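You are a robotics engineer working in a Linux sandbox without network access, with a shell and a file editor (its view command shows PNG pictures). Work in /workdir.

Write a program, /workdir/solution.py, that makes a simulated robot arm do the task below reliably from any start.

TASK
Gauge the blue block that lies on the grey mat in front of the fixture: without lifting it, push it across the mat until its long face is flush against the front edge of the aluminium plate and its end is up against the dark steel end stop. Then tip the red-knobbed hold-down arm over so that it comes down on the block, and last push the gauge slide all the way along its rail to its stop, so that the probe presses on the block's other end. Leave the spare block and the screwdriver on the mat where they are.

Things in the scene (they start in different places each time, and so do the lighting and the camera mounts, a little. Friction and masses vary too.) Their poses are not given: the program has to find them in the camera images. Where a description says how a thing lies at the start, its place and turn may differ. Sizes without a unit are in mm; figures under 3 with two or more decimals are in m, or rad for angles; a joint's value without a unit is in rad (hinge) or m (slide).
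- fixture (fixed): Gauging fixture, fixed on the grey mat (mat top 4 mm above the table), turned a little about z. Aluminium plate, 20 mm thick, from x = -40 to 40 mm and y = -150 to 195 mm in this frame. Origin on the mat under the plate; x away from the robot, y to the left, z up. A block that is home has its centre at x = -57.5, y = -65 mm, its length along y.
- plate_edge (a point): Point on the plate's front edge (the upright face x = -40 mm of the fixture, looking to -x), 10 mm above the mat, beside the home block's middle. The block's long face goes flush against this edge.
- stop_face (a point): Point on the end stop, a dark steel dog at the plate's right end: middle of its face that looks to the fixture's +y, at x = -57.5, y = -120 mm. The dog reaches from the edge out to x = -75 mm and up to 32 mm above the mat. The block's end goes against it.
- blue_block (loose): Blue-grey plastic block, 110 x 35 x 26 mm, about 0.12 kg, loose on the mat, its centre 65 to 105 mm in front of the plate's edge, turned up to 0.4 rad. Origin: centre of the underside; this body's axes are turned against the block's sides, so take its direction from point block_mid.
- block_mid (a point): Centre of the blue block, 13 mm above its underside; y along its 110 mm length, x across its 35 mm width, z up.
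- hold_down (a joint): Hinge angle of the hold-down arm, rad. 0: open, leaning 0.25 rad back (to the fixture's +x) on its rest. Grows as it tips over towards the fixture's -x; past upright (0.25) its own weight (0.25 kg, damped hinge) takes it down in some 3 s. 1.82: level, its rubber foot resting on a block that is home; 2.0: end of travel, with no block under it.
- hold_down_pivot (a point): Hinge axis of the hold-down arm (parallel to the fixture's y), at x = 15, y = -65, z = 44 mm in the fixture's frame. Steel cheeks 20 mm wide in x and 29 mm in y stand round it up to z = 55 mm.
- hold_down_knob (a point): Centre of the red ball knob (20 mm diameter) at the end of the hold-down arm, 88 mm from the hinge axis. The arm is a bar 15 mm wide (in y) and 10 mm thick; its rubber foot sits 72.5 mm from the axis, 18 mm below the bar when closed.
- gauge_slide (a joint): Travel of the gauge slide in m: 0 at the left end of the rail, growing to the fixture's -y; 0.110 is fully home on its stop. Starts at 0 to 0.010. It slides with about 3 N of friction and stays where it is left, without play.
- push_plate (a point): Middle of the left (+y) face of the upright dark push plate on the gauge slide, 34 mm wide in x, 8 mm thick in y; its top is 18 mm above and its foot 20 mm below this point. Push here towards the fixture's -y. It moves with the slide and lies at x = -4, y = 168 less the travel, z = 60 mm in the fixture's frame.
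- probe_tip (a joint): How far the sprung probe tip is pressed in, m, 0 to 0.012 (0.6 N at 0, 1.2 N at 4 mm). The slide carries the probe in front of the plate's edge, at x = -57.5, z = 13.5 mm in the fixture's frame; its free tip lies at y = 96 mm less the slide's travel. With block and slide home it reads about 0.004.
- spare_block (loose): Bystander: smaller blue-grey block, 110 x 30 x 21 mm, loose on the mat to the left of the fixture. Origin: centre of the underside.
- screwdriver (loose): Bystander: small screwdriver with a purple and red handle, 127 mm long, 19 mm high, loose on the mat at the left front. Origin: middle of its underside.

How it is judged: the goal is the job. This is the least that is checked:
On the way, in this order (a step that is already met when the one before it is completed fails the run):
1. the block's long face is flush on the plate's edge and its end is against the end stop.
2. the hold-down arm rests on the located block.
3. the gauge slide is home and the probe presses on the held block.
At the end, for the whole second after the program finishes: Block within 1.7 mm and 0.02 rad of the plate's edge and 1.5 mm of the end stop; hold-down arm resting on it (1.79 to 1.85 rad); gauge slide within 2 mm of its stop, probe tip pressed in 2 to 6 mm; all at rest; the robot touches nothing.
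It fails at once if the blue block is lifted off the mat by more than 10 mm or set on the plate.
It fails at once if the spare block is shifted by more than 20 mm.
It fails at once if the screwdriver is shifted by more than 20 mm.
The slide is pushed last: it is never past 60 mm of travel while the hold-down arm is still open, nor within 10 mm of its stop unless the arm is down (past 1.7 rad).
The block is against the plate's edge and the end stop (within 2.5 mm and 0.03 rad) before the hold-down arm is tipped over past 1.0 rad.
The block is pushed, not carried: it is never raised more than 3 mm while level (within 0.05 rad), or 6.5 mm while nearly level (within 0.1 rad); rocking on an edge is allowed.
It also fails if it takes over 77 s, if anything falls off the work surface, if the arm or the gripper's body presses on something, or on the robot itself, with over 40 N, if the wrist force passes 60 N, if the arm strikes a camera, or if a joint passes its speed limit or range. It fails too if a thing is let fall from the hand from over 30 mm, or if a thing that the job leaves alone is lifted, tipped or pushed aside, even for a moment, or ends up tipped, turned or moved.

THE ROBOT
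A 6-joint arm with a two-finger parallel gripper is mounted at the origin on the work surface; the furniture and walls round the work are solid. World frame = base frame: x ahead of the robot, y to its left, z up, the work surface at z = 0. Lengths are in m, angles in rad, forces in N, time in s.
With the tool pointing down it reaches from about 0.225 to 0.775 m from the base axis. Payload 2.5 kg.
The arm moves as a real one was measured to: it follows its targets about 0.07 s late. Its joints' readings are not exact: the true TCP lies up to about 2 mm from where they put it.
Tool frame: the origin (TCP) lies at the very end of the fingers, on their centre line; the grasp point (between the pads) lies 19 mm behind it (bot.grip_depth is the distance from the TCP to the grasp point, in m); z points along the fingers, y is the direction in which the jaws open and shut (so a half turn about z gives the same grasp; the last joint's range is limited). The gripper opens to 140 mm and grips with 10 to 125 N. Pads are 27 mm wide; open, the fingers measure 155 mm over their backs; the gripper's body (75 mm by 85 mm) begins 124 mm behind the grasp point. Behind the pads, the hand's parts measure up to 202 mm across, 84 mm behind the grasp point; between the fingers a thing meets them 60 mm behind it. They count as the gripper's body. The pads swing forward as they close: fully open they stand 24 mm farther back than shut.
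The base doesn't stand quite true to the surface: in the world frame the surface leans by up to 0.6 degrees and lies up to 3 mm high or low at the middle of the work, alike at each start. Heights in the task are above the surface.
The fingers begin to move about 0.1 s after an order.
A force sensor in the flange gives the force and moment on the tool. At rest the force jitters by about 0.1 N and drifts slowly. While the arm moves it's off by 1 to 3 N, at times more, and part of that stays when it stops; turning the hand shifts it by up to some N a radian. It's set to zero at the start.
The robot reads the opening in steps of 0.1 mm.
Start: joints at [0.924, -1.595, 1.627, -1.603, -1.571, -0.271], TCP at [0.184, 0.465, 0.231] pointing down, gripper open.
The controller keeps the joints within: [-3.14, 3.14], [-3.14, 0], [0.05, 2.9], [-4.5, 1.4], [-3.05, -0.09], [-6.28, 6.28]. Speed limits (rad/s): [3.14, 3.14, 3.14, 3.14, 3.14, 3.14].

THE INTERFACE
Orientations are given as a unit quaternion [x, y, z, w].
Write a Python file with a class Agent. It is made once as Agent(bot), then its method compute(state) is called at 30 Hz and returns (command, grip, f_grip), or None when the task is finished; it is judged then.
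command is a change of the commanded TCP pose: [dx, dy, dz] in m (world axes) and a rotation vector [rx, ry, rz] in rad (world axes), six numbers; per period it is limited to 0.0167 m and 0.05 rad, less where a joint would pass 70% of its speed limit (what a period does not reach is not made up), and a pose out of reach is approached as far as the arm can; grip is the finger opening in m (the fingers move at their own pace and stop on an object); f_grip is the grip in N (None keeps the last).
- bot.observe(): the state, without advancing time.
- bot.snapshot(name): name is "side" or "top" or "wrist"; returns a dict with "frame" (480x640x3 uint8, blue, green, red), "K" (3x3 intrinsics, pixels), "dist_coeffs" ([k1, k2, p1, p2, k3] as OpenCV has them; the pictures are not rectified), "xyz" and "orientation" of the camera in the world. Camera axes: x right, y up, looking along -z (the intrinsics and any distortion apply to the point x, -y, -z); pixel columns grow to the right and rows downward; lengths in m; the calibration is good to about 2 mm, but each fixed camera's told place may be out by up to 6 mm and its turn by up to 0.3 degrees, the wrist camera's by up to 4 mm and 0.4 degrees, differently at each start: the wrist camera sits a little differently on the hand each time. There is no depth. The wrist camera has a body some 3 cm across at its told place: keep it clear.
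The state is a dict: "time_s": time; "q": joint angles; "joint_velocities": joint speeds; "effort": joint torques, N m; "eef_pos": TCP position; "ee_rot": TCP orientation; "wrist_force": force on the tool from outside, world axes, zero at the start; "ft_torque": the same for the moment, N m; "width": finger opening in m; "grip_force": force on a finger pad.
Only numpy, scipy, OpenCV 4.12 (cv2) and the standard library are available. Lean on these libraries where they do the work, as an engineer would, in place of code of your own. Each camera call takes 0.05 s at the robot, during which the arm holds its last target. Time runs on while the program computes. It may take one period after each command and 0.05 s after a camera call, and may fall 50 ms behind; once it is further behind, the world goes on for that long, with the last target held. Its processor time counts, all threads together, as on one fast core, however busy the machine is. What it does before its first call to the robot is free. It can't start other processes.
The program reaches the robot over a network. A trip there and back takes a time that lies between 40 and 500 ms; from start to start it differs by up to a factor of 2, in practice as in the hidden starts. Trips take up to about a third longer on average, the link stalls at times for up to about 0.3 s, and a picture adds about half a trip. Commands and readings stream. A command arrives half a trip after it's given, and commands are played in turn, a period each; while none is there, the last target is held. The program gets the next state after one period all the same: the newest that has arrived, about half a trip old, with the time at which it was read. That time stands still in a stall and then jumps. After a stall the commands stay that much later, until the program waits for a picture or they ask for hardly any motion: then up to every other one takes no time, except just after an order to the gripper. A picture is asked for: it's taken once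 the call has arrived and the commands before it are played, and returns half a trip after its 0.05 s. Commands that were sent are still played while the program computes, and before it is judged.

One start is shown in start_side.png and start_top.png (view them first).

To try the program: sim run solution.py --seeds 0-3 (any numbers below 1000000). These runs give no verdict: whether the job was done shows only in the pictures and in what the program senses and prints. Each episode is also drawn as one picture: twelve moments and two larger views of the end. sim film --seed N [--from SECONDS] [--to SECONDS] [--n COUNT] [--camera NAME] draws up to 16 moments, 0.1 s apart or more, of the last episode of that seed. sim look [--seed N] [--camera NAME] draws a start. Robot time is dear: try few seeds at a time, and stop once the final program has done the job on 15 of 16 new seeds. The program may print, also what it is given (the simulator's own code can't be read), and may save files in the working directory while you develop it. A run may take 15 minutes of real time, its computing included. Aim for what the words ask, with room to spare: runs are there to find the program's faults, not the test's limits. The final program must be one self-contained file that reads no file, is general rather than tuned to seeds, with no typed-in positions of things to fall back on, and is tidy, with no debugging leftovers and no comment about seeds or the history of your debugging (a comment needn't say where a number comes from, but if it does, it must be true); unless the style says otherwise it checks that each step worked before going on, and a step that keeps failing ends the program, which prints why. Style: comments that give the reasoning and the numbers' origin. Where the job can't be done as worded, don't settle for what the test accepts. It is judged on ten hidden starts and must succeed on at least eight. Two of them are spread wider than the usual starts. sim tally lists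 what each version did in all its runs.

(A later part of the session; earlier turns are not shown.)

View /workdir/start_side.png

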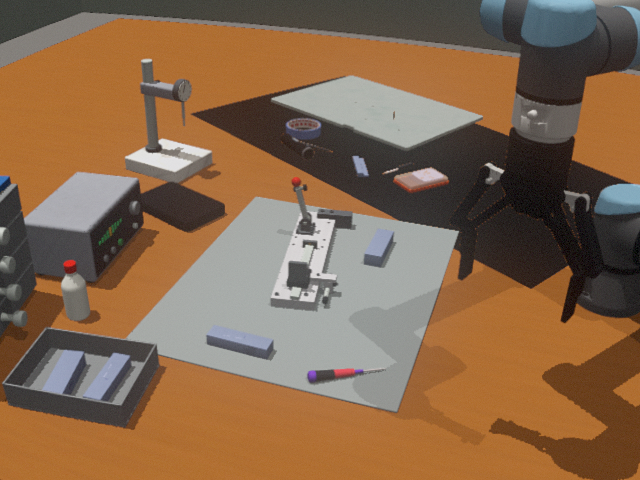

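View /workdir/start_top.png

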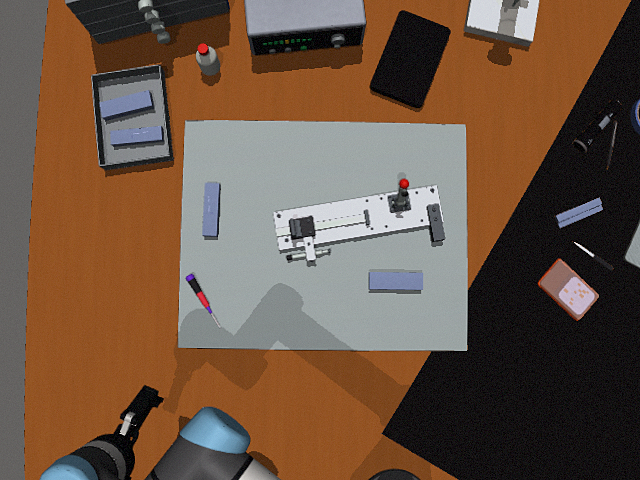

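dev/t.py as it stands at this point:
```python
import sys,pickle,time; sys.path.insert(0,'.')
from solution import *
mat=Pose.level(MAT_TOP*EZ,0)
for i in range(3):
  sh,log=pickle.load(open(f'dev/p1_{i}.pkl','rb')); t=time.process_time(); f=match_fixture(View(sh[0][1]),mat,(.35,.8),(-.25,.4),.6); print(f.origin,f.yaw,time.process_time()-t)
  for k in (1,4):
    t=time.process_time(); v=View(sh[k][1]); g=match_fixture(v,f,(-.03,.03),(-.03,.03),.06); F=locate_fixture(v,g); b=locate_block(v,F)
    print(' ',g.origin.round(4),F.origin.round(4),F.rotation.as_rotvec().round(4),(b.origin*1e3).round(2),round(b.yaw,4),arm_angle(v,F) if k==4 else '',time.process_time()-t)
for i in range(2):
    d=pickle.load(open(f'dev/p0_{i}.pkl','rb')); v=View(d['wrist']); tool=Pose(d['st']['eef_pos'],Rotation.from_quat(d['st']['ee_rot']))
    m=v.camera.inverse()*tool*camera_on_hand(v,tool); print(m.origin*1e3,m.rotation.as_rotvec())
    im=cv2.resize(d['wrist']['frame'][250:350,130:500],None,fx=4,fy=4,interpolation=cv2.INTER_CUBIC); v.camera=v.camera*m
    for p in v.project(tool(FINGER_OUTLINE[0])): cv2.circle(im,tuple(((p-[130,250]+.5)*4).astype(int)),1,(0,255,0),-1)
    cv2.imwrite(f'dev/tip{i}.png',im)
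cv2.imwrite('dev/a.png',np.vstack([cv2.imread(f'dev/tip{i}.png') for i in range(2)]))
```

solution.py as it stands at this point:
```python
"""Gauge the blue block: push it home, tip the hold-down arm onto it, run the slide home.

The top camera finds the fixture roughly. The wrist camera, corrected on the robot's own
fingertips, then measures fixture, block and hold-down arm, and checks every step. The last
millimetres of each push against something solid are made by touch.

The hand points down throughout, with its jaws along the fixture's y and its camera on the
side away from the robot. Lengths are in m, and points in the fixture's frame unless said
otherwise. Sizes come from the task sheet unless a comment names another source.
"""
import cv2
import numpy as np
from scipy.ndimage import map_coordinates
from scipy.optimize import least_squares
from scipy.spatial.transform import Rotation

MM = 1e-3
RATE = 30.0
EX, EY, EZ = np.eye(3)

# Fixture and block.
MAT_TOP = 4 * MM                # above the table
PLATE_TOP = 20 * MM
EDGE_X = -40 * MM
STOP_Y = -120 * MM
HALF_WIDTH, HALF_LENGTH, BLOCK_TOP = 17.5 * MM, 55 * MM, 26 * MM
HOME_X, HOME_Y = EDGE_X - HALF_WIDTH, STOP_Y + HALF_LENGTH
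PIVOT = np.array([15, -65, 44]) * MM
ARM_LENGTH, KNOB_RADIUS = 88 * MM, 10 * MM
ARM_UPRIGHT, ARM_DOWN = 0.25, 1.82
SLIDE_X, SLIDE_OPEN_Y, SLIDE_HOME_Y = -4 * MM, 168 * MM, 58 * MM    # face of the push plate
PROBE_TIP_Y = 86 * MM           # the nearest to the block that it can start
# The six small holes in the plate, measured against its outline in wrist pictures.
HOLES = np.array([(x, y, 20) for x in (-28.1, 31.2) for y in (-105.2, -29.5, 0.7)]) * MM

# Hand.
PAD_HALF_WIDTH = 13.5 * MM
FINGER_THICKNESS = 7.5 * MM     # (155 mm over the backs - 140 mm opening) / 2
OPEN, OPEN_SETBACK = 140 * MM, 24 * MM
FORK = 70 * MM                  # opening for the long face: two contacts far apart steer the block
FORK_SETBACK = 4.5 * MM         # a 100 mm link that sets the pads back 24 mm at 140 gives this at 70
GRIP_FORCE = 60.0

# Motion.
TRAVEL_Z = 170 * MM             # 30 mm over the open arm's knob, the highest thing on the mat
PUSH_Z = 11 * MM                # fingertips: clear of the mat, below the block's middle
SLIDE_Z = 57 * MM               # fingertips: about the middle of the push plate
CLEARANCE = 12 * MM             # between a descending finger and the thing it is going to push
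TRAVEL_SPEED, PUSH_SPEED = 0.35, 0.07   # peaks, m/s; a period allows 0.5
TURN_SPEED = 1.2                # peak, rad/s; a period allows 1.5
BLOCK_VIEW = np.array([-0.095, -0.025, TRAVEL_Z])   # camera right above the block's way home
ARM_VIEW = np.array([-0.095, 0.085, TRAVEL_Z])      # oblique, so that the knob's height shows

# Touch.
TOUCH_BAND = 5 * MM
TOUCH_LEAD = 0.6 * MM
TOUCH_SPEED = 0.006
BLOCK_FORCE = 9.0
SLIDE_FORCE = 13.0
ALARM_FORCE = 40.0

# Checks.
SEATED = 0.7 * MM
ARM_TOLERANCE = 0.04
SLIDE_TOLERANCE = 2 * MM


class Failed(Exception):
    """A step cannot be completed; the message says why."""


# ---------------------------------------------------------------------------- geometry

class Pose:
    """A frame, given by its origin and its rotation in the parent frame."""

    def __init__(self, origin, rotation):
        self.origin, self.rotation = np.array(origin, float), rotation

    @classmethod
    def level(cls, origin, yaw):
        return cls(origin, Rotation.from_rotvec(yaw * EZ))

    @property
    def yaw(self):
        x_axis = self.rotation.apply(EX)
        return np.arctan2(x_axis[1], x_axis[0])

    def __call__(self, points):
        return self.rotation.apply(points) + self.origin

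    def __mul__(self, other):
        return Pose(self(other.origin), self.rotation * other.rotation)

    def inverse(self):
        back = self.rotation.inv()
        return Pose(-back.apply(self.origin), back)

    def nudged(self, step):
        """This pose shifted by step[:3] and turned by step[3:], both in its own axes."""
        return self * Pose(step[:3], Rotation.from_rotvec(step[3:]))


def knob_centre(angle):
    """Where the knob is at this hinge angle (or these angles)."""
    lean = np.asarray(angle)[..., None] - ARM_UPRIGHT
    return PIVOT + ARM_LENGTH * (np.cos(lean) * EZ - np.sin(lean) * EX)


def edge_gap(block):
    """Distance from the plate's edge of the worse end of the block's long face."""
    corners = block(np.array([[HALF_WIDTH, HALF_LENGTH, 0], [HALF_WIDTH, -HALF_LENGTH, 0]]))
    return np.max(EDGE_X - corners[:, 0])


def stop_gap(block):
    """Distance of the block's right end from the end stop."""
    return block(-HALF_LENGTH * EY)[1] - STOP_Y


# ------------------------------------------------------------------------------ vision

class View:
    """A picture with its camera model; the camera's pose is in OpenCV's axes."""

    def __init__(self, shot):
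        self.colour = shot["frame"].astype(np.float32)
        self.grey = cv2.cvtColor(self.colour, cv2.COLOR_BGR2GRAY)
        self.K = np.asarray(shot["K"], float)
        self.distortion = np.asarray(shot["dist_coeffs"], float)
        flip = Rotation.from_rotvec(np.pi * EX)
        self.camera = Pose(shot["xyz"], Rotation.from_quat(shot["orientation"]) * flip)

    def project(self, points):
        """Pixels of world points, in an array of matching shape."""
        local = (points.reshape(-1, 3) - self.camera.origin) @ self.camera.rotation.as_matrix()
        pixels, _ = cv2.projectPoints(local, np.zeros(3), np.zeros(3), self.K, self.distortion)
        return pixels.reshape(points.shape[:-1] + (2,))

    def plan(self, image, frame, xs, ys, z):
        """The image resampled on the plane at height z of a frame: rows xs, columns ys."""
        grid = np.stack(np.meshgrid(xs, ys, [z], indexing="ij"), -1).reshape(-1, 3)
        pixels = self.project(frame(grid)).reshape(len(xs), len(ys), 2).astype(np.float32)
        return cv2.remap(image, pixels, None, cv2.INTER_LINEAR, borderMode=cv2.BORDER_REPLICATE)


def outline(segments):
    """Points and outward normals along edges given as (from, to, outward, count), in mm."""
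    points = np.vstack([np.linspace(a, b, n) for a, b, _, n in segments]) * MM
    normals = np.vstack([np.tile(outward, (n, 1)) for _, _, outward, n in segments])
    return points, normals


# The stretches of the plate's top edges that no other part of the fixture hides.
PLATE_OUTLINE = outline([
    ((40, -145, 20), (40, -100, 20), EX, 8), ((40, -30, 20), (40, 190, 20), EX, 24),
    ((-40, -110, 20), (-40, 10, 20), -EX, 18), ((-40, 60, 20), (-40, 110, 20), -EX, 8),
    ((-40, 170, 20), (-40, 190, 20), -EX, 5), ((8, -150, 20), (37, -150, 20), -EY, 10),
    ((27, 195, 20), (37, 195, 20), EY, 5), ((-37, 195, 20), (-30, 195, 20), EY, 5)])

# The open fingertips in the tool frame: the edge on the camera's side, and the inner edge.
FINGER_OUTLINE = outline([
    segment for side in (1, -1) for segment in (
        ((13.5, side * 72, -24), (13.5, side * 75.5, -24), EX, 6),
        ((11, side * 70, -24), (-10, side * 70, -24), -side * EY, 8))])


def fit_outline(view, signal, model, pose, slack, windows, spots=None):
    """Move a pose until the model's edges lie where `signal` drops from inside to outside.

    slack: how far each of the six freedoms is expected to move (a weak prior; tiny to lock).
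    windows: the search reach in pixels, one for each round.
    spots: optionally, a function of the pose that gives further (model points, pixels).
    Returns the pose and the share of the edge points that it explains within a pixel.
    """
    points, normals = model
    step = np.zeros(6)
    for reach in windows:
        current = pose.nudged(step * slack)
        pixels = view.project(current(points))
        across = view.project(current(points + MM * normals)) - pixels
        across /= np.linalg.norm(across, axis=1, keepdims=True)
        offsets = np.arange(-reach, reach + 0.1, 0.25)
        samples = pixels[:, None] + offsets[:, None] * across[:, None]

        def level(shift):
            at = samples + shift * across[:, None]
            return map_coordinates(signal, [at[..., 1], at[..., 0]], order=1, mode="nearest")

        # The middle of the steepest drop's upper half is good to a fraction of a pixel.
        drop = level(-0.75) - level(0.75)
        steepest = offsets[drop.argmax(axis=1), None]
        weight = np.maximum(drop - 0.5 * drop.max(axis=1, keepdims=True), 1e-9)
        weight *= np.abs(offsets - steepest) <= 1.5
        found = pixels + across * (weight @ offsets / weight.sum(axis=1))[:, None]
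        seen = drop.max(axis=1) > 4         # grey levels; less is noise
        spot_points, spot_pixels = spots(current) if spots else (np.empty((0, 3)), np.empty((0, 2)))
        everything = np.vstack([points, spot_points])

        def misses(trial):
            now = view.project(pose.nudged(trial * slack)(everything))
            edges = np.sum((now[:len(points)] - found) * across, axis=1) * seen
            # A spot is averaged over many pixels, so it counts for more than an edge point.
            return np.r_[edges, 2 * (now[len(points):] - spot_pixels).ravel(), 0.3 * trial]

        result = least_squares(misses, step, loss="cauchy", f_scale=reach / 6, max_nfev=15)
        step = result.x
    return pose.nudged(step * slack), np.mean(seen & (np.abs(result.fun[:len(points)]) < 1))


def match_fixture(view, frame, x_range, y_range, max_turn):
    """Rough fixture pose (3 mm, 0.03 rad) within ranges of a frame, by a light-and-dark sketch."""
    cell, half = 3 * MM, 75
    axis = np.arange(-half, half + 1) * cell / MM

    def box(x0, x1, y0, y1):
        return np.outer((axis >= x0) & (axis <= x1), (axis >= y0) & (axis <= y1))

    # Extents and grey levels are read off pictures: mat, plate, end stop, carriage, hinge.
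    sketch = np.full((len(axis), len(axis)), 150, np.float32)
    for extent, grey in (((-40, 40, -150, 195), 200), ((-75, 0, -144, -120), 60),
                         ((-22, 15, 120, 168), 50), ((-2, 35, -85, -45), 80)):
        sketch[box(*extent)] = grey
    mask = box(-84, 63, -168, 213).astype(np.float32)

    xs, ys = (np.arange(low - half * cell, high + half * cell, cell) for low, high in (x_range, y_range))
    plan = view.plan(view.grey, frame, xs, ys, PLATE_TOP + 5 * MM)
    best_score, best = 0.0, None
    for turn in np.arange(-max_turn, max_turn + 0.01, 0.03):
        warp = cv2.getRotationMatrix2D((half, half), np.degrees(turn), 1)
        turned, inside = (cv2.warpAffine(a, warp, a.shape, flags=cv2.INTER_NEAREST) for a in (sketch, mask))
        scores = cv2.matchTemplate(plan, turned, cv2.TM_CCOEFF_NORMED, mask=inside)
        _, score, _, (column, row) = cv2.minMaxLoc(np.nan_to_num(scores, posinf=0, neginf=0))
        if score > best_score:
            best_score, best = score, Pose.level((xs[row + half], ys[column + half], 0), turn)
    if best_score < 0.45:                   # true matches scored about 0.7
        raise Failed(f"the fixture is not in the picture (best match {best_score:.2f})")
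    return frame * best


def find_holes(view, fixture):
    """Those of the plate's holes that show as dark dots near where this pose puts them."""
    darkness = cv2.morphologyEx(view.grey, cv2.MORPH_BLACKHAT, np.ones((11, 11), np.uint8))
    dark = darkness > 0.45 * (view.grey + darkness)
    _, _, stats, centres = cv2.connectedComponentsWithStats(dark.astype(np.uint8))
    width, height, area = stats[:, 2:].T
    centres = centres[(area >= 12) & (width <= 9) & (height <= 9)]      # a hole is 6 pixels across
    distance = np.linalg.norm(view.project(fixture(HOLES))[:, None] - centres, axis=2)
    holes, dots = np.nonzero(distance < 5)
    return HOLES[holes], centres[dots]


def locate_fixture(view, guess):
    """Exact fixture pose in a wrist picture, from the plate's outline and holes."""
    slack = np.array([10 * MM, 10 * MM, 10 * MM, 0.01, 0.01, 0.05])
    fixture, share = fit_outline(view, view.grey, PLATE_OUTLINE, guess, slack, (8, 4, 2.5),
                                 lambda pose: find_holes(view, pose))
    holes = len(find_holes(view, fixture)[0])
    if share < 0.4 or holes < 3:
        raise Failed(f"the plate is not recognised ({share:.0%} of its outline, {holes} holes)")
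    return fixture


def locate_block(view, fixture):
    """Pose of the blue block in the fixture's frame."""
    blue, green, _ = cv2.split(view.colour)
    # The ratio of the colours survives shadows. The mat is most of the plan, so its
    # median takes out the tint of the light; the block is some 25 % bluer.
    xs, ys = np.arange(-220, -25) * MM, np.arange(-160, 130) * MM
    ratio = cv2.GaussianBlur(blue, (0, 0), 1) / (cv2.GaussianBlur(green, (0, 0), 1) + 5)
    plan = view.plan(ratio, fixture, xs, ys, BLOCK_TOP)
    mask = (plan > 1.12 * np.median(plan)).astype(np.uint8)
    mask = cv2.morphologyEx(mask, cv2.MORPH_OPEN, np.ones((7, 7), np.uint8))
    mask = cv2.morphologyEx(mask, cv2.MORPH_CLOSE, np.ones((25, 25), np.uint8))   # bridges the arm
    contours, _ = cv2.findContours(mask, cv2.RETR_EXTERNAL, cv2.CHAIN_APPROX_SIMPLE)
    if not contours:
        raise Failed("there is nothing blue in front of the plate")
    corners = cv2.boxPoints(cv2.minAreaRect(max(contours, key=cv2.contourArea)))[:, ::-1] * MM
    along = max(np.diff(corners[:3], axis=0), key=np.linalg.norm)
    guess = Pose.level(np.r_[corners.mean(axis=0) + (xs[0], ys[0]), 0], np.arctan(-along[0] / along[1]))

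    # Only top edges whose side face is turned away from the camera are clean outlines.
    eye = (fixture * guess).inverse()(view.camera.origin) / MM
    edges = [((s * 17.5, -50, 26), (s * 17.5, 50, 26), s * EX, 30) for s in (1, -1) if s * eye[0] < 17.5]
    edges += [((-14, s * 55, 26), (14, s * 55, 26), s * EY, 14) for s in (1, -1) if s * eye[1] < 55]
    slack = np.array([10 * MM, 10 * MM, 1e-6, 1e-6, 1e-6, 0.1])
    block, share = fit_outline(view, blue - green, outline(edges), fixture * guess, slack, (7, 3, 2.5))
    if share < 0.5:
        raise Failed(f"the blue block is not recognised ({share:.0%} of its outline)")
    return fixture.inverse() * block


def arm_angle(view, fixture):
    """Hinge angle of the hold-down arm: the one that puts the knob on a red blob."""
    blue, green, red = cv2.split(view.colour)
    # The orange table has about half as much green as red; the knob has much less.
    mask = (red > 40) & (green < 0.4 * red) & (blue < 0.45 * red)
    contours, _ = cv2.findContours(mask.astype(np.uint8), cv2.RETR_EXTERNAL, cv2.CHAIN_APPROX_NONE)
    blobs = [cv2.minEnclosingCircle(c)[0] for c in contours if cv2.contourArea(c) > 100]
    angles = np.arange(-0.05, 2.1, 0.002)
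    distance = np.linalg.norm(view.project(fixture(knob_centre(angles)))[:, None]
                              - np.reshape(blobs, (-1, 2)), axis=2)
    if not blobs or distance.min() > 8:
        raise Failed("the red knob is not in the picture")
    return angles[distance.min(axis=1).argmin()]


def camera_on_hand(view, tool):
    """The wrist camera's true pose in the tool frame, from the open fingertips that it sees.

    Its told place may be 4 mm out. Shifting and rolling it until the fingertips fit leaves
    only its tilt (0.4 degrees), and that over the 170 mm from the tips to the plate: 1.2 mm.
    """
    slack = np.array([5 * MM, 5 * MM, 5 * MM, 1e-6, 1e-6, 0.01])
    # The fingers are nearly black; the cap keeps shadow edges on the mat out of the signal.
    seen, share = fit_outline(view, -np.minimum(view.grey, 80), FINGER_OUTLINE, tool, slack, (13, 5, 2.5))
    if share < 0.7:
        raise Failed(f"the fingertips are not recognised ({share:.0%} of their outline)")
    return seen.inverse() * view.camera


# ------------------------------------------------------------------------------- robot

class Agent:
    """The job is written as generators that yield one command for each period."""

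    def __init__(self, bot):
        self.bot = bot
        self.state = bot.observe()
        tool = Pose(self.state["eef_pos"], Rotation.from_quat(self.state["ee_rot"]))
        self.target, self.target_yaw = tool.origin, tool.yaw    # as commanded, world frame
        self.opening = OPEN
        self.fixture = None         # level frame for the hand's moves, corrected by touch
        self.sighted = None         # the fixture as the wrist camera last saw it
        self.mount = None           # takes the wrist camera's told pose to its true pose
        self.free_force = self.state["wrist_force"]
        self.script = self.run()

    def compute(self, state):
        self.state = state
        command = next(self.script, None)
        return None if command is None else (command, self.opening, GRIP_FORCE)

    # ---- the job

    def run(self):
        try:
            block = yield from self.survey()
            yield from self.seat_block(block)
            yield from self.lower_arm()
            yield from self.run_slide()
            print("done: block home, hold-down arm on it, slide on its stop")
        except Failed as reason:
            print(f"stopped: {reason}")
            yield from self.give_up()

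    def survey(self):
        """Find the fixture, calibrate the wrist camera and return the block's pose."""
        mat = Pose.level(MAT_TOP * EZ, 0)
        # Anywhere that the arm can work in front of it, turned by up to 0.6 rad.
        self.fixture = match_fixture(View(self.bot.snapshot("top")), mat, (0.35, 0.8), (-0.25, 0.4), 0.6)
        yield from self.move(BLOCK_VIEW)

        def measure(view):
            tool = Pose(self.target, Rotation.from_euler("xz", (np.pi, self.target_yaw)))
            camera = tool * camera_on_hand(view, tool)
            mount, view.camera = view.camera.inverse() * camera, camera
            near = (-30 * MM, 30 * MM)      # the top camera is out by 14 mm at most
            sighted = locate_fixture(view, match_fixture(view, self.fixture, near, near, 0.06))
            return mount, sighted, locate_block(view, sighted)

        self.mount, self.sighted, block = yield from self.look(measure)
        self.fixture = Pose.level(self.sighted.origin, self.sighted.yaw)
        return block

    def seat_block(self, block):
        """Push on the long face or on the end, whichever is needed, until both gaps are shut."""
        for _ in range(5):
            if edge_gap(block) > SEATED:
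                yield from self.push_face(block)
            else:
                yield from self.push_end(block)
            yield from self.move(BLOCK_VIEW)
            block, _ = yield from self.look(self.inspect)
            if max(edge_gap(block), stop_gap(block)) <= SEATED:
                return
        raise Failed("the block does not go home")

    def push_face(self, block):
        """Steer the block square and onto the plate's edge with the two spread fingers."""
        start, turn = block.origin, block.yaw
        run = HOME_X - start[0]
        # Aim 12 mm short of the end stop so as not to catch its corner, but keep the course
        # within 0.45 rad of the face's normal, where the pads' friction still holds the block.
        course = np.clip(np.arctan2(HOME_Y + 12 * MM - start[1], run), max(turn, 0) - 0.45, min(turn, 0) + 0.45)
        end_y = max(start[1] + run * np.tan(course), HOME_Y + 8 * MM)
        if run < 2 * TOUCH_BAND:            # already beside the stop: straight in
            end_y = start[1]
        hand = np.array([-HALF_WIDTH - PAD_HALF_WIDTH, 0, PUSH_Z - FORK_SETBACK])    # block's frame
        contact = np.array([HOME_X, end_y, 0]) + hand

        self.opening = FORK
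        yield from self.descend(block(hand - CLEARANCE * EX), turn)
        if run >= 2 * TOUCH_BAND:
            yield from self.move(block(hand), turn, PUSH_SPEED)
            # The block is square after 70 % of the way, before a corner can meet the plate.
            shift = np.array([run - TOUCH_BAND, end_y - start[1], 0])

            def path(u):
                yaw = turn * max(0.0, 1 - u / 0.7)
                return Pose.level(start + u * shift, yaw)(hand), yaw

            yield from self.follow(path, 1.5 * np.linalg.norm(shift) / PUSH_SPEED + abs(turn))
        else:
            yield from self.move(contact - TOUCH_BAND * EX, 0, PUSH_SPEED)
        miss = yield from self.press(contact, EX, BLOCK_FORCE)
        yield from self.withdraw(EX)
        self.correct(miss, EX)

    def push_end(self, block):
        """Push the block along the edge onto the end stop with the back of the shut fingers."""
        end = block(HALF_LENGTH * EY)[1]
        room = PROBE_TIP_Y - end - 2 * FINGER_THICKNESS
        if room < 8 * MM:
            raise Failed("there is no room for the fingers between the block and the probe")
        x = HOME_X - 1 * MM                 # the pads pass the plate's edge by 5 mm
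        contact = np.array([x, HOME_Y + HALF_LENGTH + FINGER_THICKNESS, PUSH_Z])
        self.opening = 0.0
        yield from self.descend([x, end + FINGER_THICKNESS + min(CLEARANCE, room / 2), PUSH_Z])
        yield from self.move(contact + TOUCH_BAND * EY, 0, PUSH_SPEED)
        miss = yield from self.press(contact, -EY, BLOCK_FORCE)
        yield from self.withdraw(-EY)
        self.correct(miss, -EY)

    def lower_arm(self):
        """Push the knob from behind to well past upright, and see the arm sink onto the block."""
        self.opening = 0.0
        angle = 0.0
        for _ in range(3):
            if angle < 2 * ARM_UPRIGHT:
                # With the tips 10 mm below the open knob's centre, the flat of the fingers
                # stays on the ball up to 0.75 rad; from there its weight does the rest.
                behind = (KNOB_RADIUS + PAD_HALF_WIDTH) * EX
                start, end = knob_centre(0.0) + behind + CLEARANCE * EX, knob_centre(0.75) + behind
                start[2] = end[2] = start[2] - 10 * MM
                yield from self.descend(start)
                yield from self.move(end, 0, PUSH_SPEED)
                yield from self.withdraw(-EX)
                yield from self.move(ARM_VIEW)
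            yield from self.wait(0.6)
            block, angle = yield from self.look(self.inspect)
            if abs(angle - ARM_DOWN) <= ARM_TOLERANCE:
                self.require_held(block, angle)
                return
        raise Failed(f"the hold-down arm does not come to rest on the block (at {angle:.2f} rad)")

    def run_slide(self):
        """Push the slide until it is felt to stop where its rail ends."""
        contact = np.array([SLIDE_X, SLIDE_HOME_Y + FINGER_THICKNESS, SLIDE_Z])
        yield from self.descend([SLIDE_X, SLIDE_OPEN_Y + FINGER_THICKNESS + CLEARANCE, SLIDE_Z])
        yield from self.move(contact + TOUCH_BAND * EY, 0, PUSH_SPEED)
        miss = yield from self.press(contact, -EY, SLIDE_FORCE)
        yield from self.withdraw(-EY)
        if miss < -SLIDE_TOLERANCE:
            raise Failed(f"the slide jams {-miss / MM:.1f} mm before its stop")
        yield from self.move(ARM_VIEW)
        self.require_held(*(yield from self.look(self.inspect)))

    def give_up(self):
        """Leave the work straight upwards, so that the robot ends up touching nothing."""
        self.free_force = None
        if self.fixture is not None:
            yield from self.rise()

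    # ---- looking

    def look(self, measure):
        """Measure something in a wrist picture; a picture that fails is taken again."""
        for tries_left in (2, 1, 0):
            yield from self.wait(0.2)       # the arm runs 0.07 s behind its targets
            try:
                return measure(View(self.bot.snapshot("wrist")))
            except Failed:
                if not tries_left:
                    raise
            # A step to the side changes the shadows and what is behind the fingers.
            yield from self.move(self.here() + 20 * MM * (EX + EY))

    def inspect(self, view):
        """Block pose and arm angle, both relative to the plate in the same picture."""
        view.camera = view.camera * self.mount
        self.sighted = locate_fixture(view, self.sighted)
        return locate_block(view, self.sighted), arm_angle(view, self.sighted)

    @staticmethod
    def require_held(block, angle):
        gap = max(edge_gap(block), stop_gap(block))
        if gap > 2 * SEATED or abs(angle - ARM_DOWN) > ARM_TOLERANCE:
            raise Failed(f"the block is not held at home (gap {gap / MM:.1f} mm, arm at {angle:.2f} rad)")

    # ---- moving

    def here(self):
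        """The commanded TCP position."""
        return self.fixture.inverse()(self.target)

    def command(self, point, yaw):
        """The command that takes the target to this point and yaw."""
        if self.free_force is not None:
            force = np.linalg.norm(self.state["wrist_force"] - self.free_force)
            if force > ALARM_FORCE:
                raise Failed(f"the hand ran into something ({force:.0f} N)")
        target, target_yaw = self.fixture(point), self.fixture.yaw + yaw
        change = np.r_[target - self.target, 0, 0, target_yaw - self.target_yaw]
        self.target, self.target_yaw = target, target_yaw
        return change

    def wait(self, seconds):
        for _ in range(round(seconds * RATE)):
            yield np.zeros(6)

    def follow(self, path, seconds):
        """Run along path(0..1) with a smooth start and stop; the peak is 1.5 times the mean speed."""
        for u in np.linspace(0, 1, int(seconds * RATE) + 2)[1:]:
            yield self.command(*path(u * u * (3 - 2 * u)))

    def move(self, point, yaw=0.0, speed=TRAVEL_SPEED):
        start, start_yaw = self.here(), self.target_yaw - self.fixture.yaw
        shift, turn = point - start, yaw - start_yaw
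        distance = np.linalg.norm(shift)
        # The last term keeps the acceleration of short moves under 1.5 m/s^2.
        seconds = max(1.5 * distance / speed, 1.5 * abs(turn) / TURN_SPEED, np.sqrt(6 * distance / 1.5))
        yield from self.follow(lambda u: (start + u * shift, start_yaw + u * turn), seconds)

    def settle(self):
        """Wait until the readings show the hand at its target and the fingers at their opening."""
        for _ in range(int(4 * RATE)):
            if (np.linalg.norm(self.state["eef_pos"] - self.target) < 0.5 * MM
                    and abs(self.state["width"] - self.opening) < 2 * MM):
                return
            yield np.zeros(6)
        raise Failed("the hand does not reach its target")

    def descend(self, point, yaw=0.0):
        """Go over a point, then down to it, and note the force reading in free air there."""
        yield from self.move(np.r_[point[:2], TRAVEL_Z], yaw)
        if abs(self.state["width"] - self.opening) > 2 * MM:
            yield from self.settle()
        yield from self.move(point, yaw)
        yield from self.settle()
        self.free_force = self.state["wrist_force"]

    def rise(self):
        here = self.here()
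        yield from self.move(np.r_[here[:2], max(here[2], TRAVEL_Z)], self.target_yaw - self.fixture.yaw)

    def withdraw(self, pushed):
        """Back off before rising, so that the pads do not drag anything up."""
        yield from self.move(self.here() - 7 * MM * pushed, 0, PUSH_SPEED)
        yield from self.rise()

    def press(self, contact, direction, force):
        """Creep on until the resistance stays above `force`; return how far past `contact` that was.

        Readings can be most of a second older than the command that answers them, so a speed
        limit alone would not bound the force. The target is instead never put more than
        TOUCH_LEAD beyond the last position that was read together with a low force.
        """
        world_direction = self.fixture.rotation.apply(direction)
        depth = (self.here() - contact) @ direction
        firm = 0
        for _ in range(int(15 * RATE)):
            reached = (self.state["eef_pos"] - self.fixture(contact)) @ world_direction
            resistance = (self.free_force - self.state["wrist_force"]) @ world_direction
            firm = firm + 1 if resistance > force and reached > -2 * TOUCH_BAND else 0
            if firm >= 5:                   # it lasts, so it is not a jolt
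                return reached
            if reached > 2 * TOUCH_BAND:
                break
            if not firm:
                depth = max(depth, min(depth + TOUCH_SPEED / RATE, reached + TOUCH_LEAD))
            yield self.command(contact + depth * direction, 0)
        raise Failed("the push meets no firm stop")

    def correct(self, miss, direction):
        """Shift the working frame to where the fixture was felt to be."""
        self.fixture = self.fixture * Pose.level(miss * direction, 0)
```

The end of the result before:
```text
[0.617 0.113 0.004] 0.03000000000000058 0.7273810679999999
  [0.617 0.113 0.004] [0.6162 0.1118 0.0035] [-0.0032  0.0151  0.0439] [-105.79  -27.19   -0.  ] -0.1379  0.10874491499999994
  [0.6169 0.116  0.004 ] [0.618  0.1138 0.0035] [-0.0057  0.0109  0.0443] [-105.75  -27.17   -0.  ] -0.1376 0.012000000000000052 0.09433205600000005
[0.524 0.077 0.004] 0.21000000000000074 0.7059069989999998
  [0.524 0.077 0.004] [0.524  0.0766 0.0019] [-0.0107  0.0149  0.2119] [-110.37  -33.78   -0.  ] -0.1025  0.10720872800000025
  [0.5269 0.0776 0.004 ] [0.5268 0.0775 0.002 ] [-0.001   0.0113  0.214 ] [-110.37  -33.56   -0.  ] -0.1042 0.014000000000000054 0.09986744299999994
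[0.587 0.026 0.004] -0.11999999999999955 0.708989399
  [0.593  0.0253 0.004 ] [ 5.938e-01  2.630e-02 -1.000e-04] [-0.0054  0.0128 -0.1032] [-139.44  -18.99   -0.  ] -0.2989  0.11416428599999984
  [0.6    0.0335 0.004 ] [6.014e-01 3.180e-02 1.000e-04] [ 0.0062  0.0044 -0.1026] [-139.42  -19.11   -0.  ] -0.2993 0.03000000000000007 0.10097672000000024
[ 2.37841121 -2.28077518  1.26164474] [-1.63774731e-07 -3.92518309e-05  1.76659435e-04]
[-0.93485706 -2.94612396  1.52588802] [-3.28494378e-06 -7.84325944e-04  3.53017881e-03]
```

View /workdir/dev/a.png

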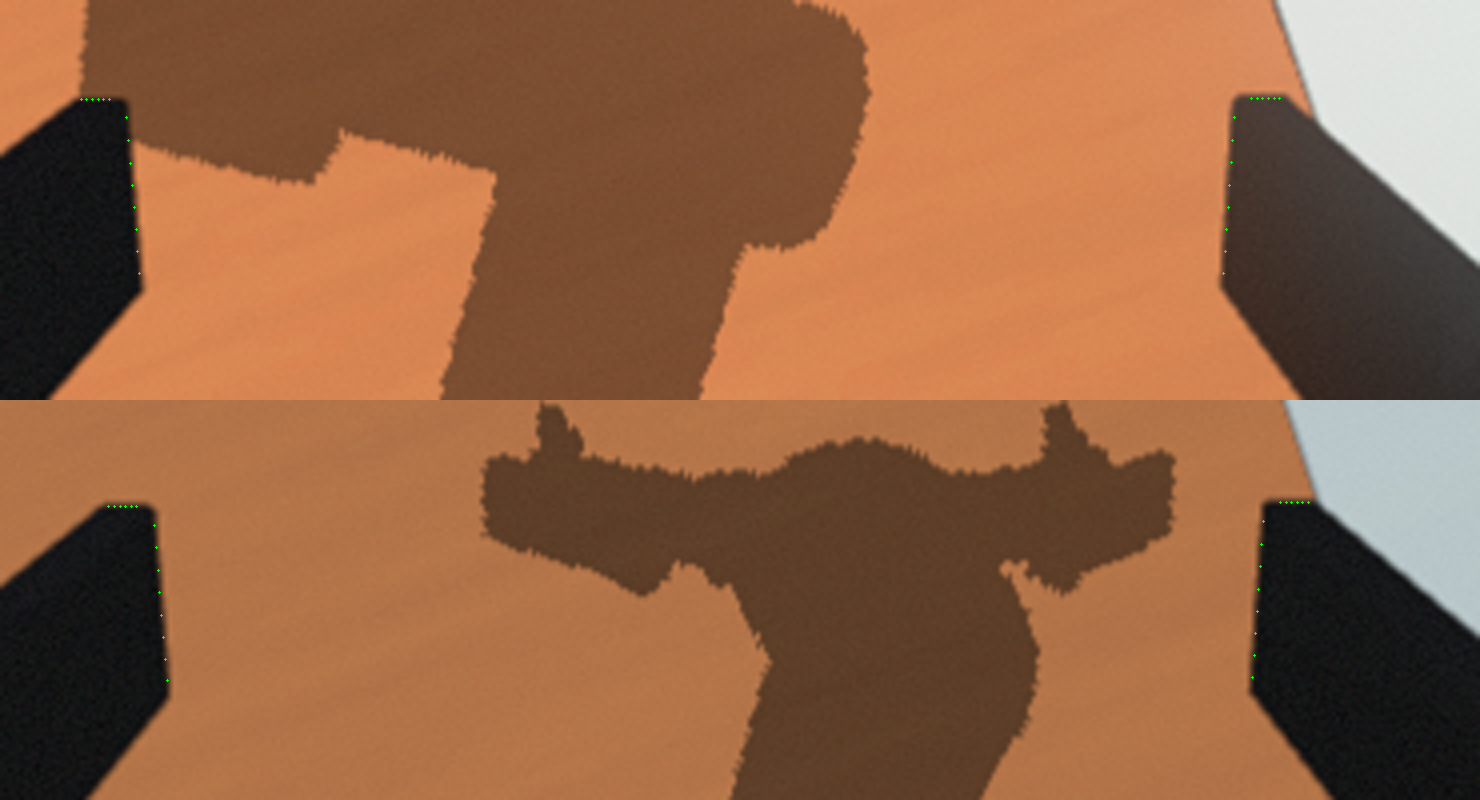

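```bash
cd /workdir; python3 - <<'E'
s=open('solution.py').read()
s=s.replace('''    # The fingers are nearly black; the cap keeps shadow edges on the mat out of the signal.
    seen, share = fit_outline(view, -np.minimum(view.grey, 80), FINGER_OUTLINE, tool, slack, (13, 5, 2.5))
''','''    # The fingers are nearly black: on a log scale their edges outweigh those of shadows.
    darkness = -50 * np.log(view.grey + 20)
    seen, share = fit_outline(view, darkness, FINGER_OUTLINE, tool, slack, (13, 5, 2.5))
''')
s=s.replace('''    # The orange table has about half as much green as red; the knob has much less.
    mask = (red > 40) & (green < 0.4 * red) & (blue < 0.45 * red)
''','''    # Differences between the colours survive glare. Unlike the orange table, the knob has
    # no more green than blue.
    mask = (red - green > 35) & (green - blue < 0.25 * (red - green))
''')
open('solution.py','w').write(s)
E
python3 dev/t.py | tail -5
cat > dev/go.sh <<'E'
cd /workdir; cat solution.py dev/wrap.py > dev/run.py; sim run dev/run.py --seeds $1
E
cat > dev/f.py <<'E'
import sys,pickle,numpy as np
sh,log,ev=pickle.load(open(f'/workdir/dev/r_{sys.argv[1]}.pkl','rb'))
for i,j,c,d,f0 in ev:
    print('--')
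    for st,t in log[max(i,j-26):j+8:2]: print(f"{st['time_s']:.2f} cmd {(t-c)@d*1e3:.2f} obs {(st['eef_pos']-c)@d*1e3:.2f} F {(f0-st['wrist_force'])@d:.1f} Fz {(st['wrist_force']-f0)[2]:.1f} w {st['width']*1e3:.1f}")
E
bash dev/go.sh 0; python3 dev/f.py 0
```

```text
[0.587 0.026 0.004] -0.11999999999999955 0.707914744
  [0.593  0.0253 0.004 ] [ 5.938e-01  2.630e-02 -1.000e-04] [-0.0054  0.0128 -0.1032] [-139.44  -18.99   -0.  ] -0.2989  0.1113504599999997
  [0.6    0.0335 0.004 ] [6.014e-01 3.180e-02 1.000e-04] [ 0.0062  0.0044 -0.1026] [-139.42  -19.11   -0.  ] -0.2993 0.018000000000000058 0.10360657900000003
[ 2.78548699 -2.09088871  0.64860566] [-3.29361015e-06 -7.89301782e-04  3.55238221e-03]
[-0.92283514 -2.87320087  1.28968992] [-3.25634403e-06 -7.77498427e-04  3.49944882e-03]
seed 0: ran (25.35 s, 0.59 s of it while the program computed)
  peaks (forces smoothed over 0.04 s; joint_speed as a share of its limit): {'wrist_N': 10.31, 'joint_speed': 0.25}
  printed:
    3.4 fix [0.657  0.0722 0.    ] -0.111 mount [-0.8 -2.9  1.2] block [-112.8  -19.8    0. ] 0.18
    stopped: the push meets no firm stop
    saved 0
seed 0 drawn, picture: /workdir/pics/film_6_0.png
1 run
```

View /workdir/pics/film_6_0.png

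```bash
cd /workdir; python3 - <<'E'
import pickle,numpy as np
sh,log,ev=pickle.load(open('dev/r_0.pkl','rb'))
for st,t in log[90:400:5]+log[400::30]: print(f"{st['time_s']:.2f}",(t*1e3).round(2),((st['eef_pos']-t)*1e3).round(2),st['wrist_force'].round(1),round(st['width']*1e3,1))
E
```

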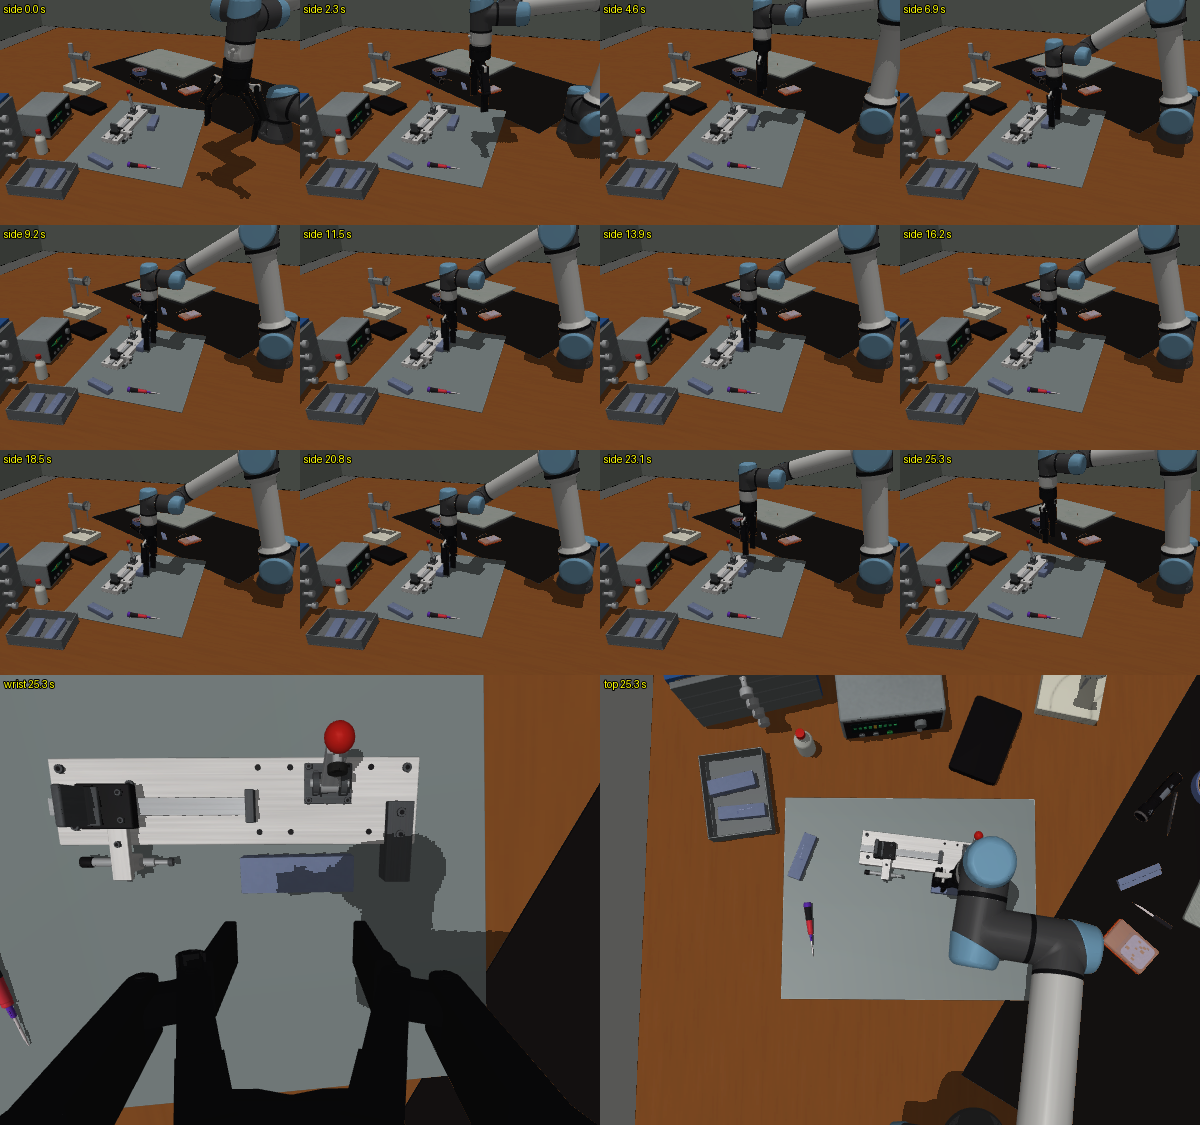

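```text
4.19 [502.77  61.91 170.2 ] [49.1  -3.71  2.97] [ 9.9 -9.8 -0.6] 121.8
4.37 [499.76  62.13 170.01] [22.18 -1.65  1.39] [ 6.2 -7.5 -1.5] 78.0
4.53 [499.76  62.13 170.01] [ 1.39 -0.02  0.24] [ 6.6 -6.5 -0.6] 70.0
4.68 [499.76  62.13 153.  ] [-0.02  0.02 17.12] [ 7.2 -7.2 -0. ] 70.0
4.86 [499.76  62.13 112.46] [ 1.400e-01 -1.000e-02  5.673e+01] [ 7.6 -7.7  0.8] 70.0
5.03 [499.76  62.13  64.06] [ 4.200e-01 -4.000e-02  8.247e+01] [ 8.5 -7.6  0.9] 70.0
5.19 [499.76  62.13  23.51] [ 2.900e-01 -2.000e-02  8.226e+01] [ 6.8 -9.7  0.2] 70.0
5.36 [499.76  62.13   6.51] [5.00e-02 0.00e+00 5.11e+01] [ 7.5 -6.8  0.5] 70.0
5.53 [499.76  62.13   6.51] [-0.32  0.04 11.63] [ 7.9 -7.5 -0.6] 70.0
5.69 [501.63  62.26   6.51] [-2.25 -0.09 -0.21] [ 7.4 -7.5 -0.3] 70.0
5.87 [511.22  62.91   6.51] [-11.47  -0.78  -0.03] [ 7.6 -7.  -0. ] 70.0
6.01 [513.07  62.59   6.51] [-10.91  -0.23  -0.06] [ 6.8 -6.1 -0.2] 70.0
6.19 [517.92  61.29   6.51] [-6.6   1.61  0.06] [ 7.9 -7.4 -0.4] 70.0
6.37 [525.28  59.32   6.51] [-11.71   3.13  -0.02] [ 6.9 -7.1 -0.4] 70.0
6.53 [534.05  57.     6.51] [-15.21   4.08   0.  ] [ 6.  -8.1 -0.2] 70.0
6.70 [543.12  54.61   6.51] [-16.67   4.43  -0.02] [ 8.5 -7.1  0. ] 70.0
6.87 [551.22  51.55   6.51] [-1.589e+01  5.140e+00  1.000e-02] [ 6.8 -7.1  0.8] 70.0
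7.03 [557.23  48.95   6.51] [-12.91   5.33   0.  ] [ 7.8 -9.6 -0.4] 70.0
7.20 [560.08  47.73   6.51] [-7.89  3.43  0.04] [ 7.3 -7.7 -0.1] 70.0
7.36 [560.17  47.69   6.51] [-2.59  1.13 -0.01] [ 7.5 -8.9 -0.1] 70.0
7.53 [560.57  47.64   6.51] [-0.44  0.06 -0.01] [ 8.1 -8.5 -0.3] 70.0
7.69 [560.76  47.62   6.51] [-0.6   0.07  0.  ] [ 8.3 -8.3 -0.5] 70.0
7.85 [561.22  47.57   6.51] [-0.59  0.08 -0.01] [ 8.2 -8.5 -0.3] 70.0
8.03 [561.35  47.56   6.51] [-0.59  0.09 -0.01] [ 7.9 -8.6 -0.2] 70.0
8.20 [561.84  47.5    6.51] [-0.59  0.08 -0.  ] [ 8.  -8.4 -0.1] 70.0
8.37 [562.02  47.48   6.51] [-0.59  0.08  0.  ] [ 7.7 -8.8 -0.1] 70.0
8.53 [562.44  47.43   6.51] [-0.59  0.08  0.  ] [ 7.6 -8.5  0.1] 70.0
8.70 [562.69  47.4    6.51] [-0.6   0.08 -0.  ] [ 7.6 -8.6  0.2] 70.0
8.87 [563.05  47.37   6.51] [-0.6   0.07 -0.  ] [ 7.5 -8.4 -0. ] 70.0
9.02 [563.31  47.34   6.51] [-0.6   0.07  0.  ] [ 7.2 -8.7  0.2] 70.0
9.20 [563.63  47.3    6.51] [-0.59  0.08 -0.  ] [ 7.1 -8.9  0.1] 70.0
9.36 [563.98  47.26   6.51] [-0.6   0.07  0.01] [ 7.4 -8.5  0.1] 70.0
9.53 [564.25  47.23   6.51] [-0.6   0.07  0.  ] [ 7.5 -9.  -0.2] 70.0
9.69 [564.5   47.2    6.51] [-0.6   0.08  0.  ] [ 7.2 -9.   0.1] 70.0
9.84 [564.82  47.17   6.51] [-0.6   0.07  0.  ] [ 7.3 -9.3  0.4] 70.0
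10.03 [565.16  47.13   6.51] [-0.6   0.08  0.  ] [ 6.9 -9.2 -0.2] 70.0
10.20 [565.43  47.1    6.51] [-0.6   0.07 -0.01] [ 6.1 -9.2  1.2] 70.0
10.35 [565.53  47.09   6.51] [-0.59  0.08 -0.02] [ 3.4 -9.5  3.5] 70.0
10.53 [565.59  47.08   6.51] [-0.6   0.08 -0.02] [ 1.2 -9.2  5.2] 70.0
10.70 [565.61  47.08   6.51] [-0.6   0.08 -0.02] [ 0.4 -9.1  6. ] 70.0
10.87 [565.62  47.08   6.51] [-0.6   0.07 -0.02] [ 0.  -9.1  6.3] 70.0
11.03 [565.63  47.08   6.51] [-0.6   0.07 -0.01] [-0.3 -9.2  6.5] 70.0
11.20 [565.63  47.08   6.51] [-0.6   0.07 -0.02] [-0.2 -9.1  6.5] 70.0
11.36 [565.63  47.08   6.51] [-0.6   0.07 -0.02] [-0.6 -9.1  6.5] 70.0
11.53 [565.63  47.08   6.51] [-0.61  0.07 -0.02] [-0.6 -9.2  6.8] 70.0
11.70 [565.63  47.08   6.51] [-0.61  0.07 -0.02] [-0.5 -9.2  6.3] 70.0
11.86 [565.63  47.08   6.51] [-0.6   0.08 -0.02] [-0.4 -8.9  6.7] 70.0
12.03 [565.63  47.08   6.51] [-0.6   0.07 -0.03] [-0.4 -9.3  6.5] 70.0
12.20 [565.63  47.08   6.51] [-0.6   0.07 -0.02] [-0.4 -9.1  6.6] 70.0
12.37 [565.64  47.08   6.51] [-0.61  0.07 -0.02] [-0.3 -9.1  6.5] 70.0
12.53 [565.64  47.08   6.51] [-0.61  0.07 -0.02] [-0.5 -9.   6.6] 70.0
12.70 [565.64  47.08   6.51] [-0.61  0.07 -0.02] [-0.4 -9.   6.5] 70.0
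12.87 [565.64  47.08   6.51] [-0.6   0.07 -0.01] [-0.6 -9.2  6.6] 70.0
13.03 [565.64  47.08   6.51] [-0.6   0.08 -0.01] [-0.5 -9.2  6.5] 70.0
13.20 [565.64  47.08   6.51] [-0.61  0.08 -0.03] [-0.4 -9.   6.7] 70.0
13.35 [565.64  47.08   6.51] [-0.6   0.07 -0.01] [-0.5 -9.1  6.7] 70.0
13.53 [565.64  47.08   6.51] [-0.61  0.07 -0.03] [-0.4 -9.1  6.5] 70.0
13.68 [565.64  47.08   6.51] [-0.61  0.07 -0.02] [-0.4 -9.   6.6] 70.0
13.86 [565.64  47.08   6.51] [-0.6   0.08 -0.01] [-0.7 -9.3  6.5] 70.0
14.03 [565.64  47.08   6.51] [-0.61  0.07 -0.02] [-0.6 -9.   6.7] 70.0
14.18 [565.64  47.08   6.51] [-0.61  0.08 -0.03] [-0.5 -9.1  6.7] 70.0
14.36 [565.64  47.08   6.51] [-0.61  0.08 -0.01] [-0.7 -9.2  6.5] 70.0
14.52 [565.64  47.08   6.51] [-0.62  0.07 -0.03] [-0.7 -9.1  6.6] 70.0
15.53 [565.64  47.08   6.51] [-0.61  0.08 -0.02] [-0.7 -9.2  6.5] 70.0
16.53 [565.64  47.08   6.51] [-0.61  0.07 -0.02] [-0.8 -9.2  6.7] 70.0
17.52 [565.64  47.08   6.51] [-0.62  0.08 -0.03] [-0.7 -9.1  6.7] 70.0
18.53 [565.64  47.08   6.51] [-0.61  0.08 -0.02] [-0.5 -9.2  6.6] 70.0
19.53 [565.64  47.08   6.51] [-0.61  0.07 -0.02] [-0.6 -9.2  6.4] 70.0
20.53 [565.64  47.08   6.51] [-0.61  0.07 -0.02] [-0.2 -9.   6.5] 70.0
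21.52 [565.64  47.08   6.51] [-0.62  0.07 -0.03] [-0.3 -8.9  6.5] 70.0
22.53 [565.64  47.08  54.82] [ -0.61   0.07 -48.33] [-0.3 -9.   6.6] 70.0
```

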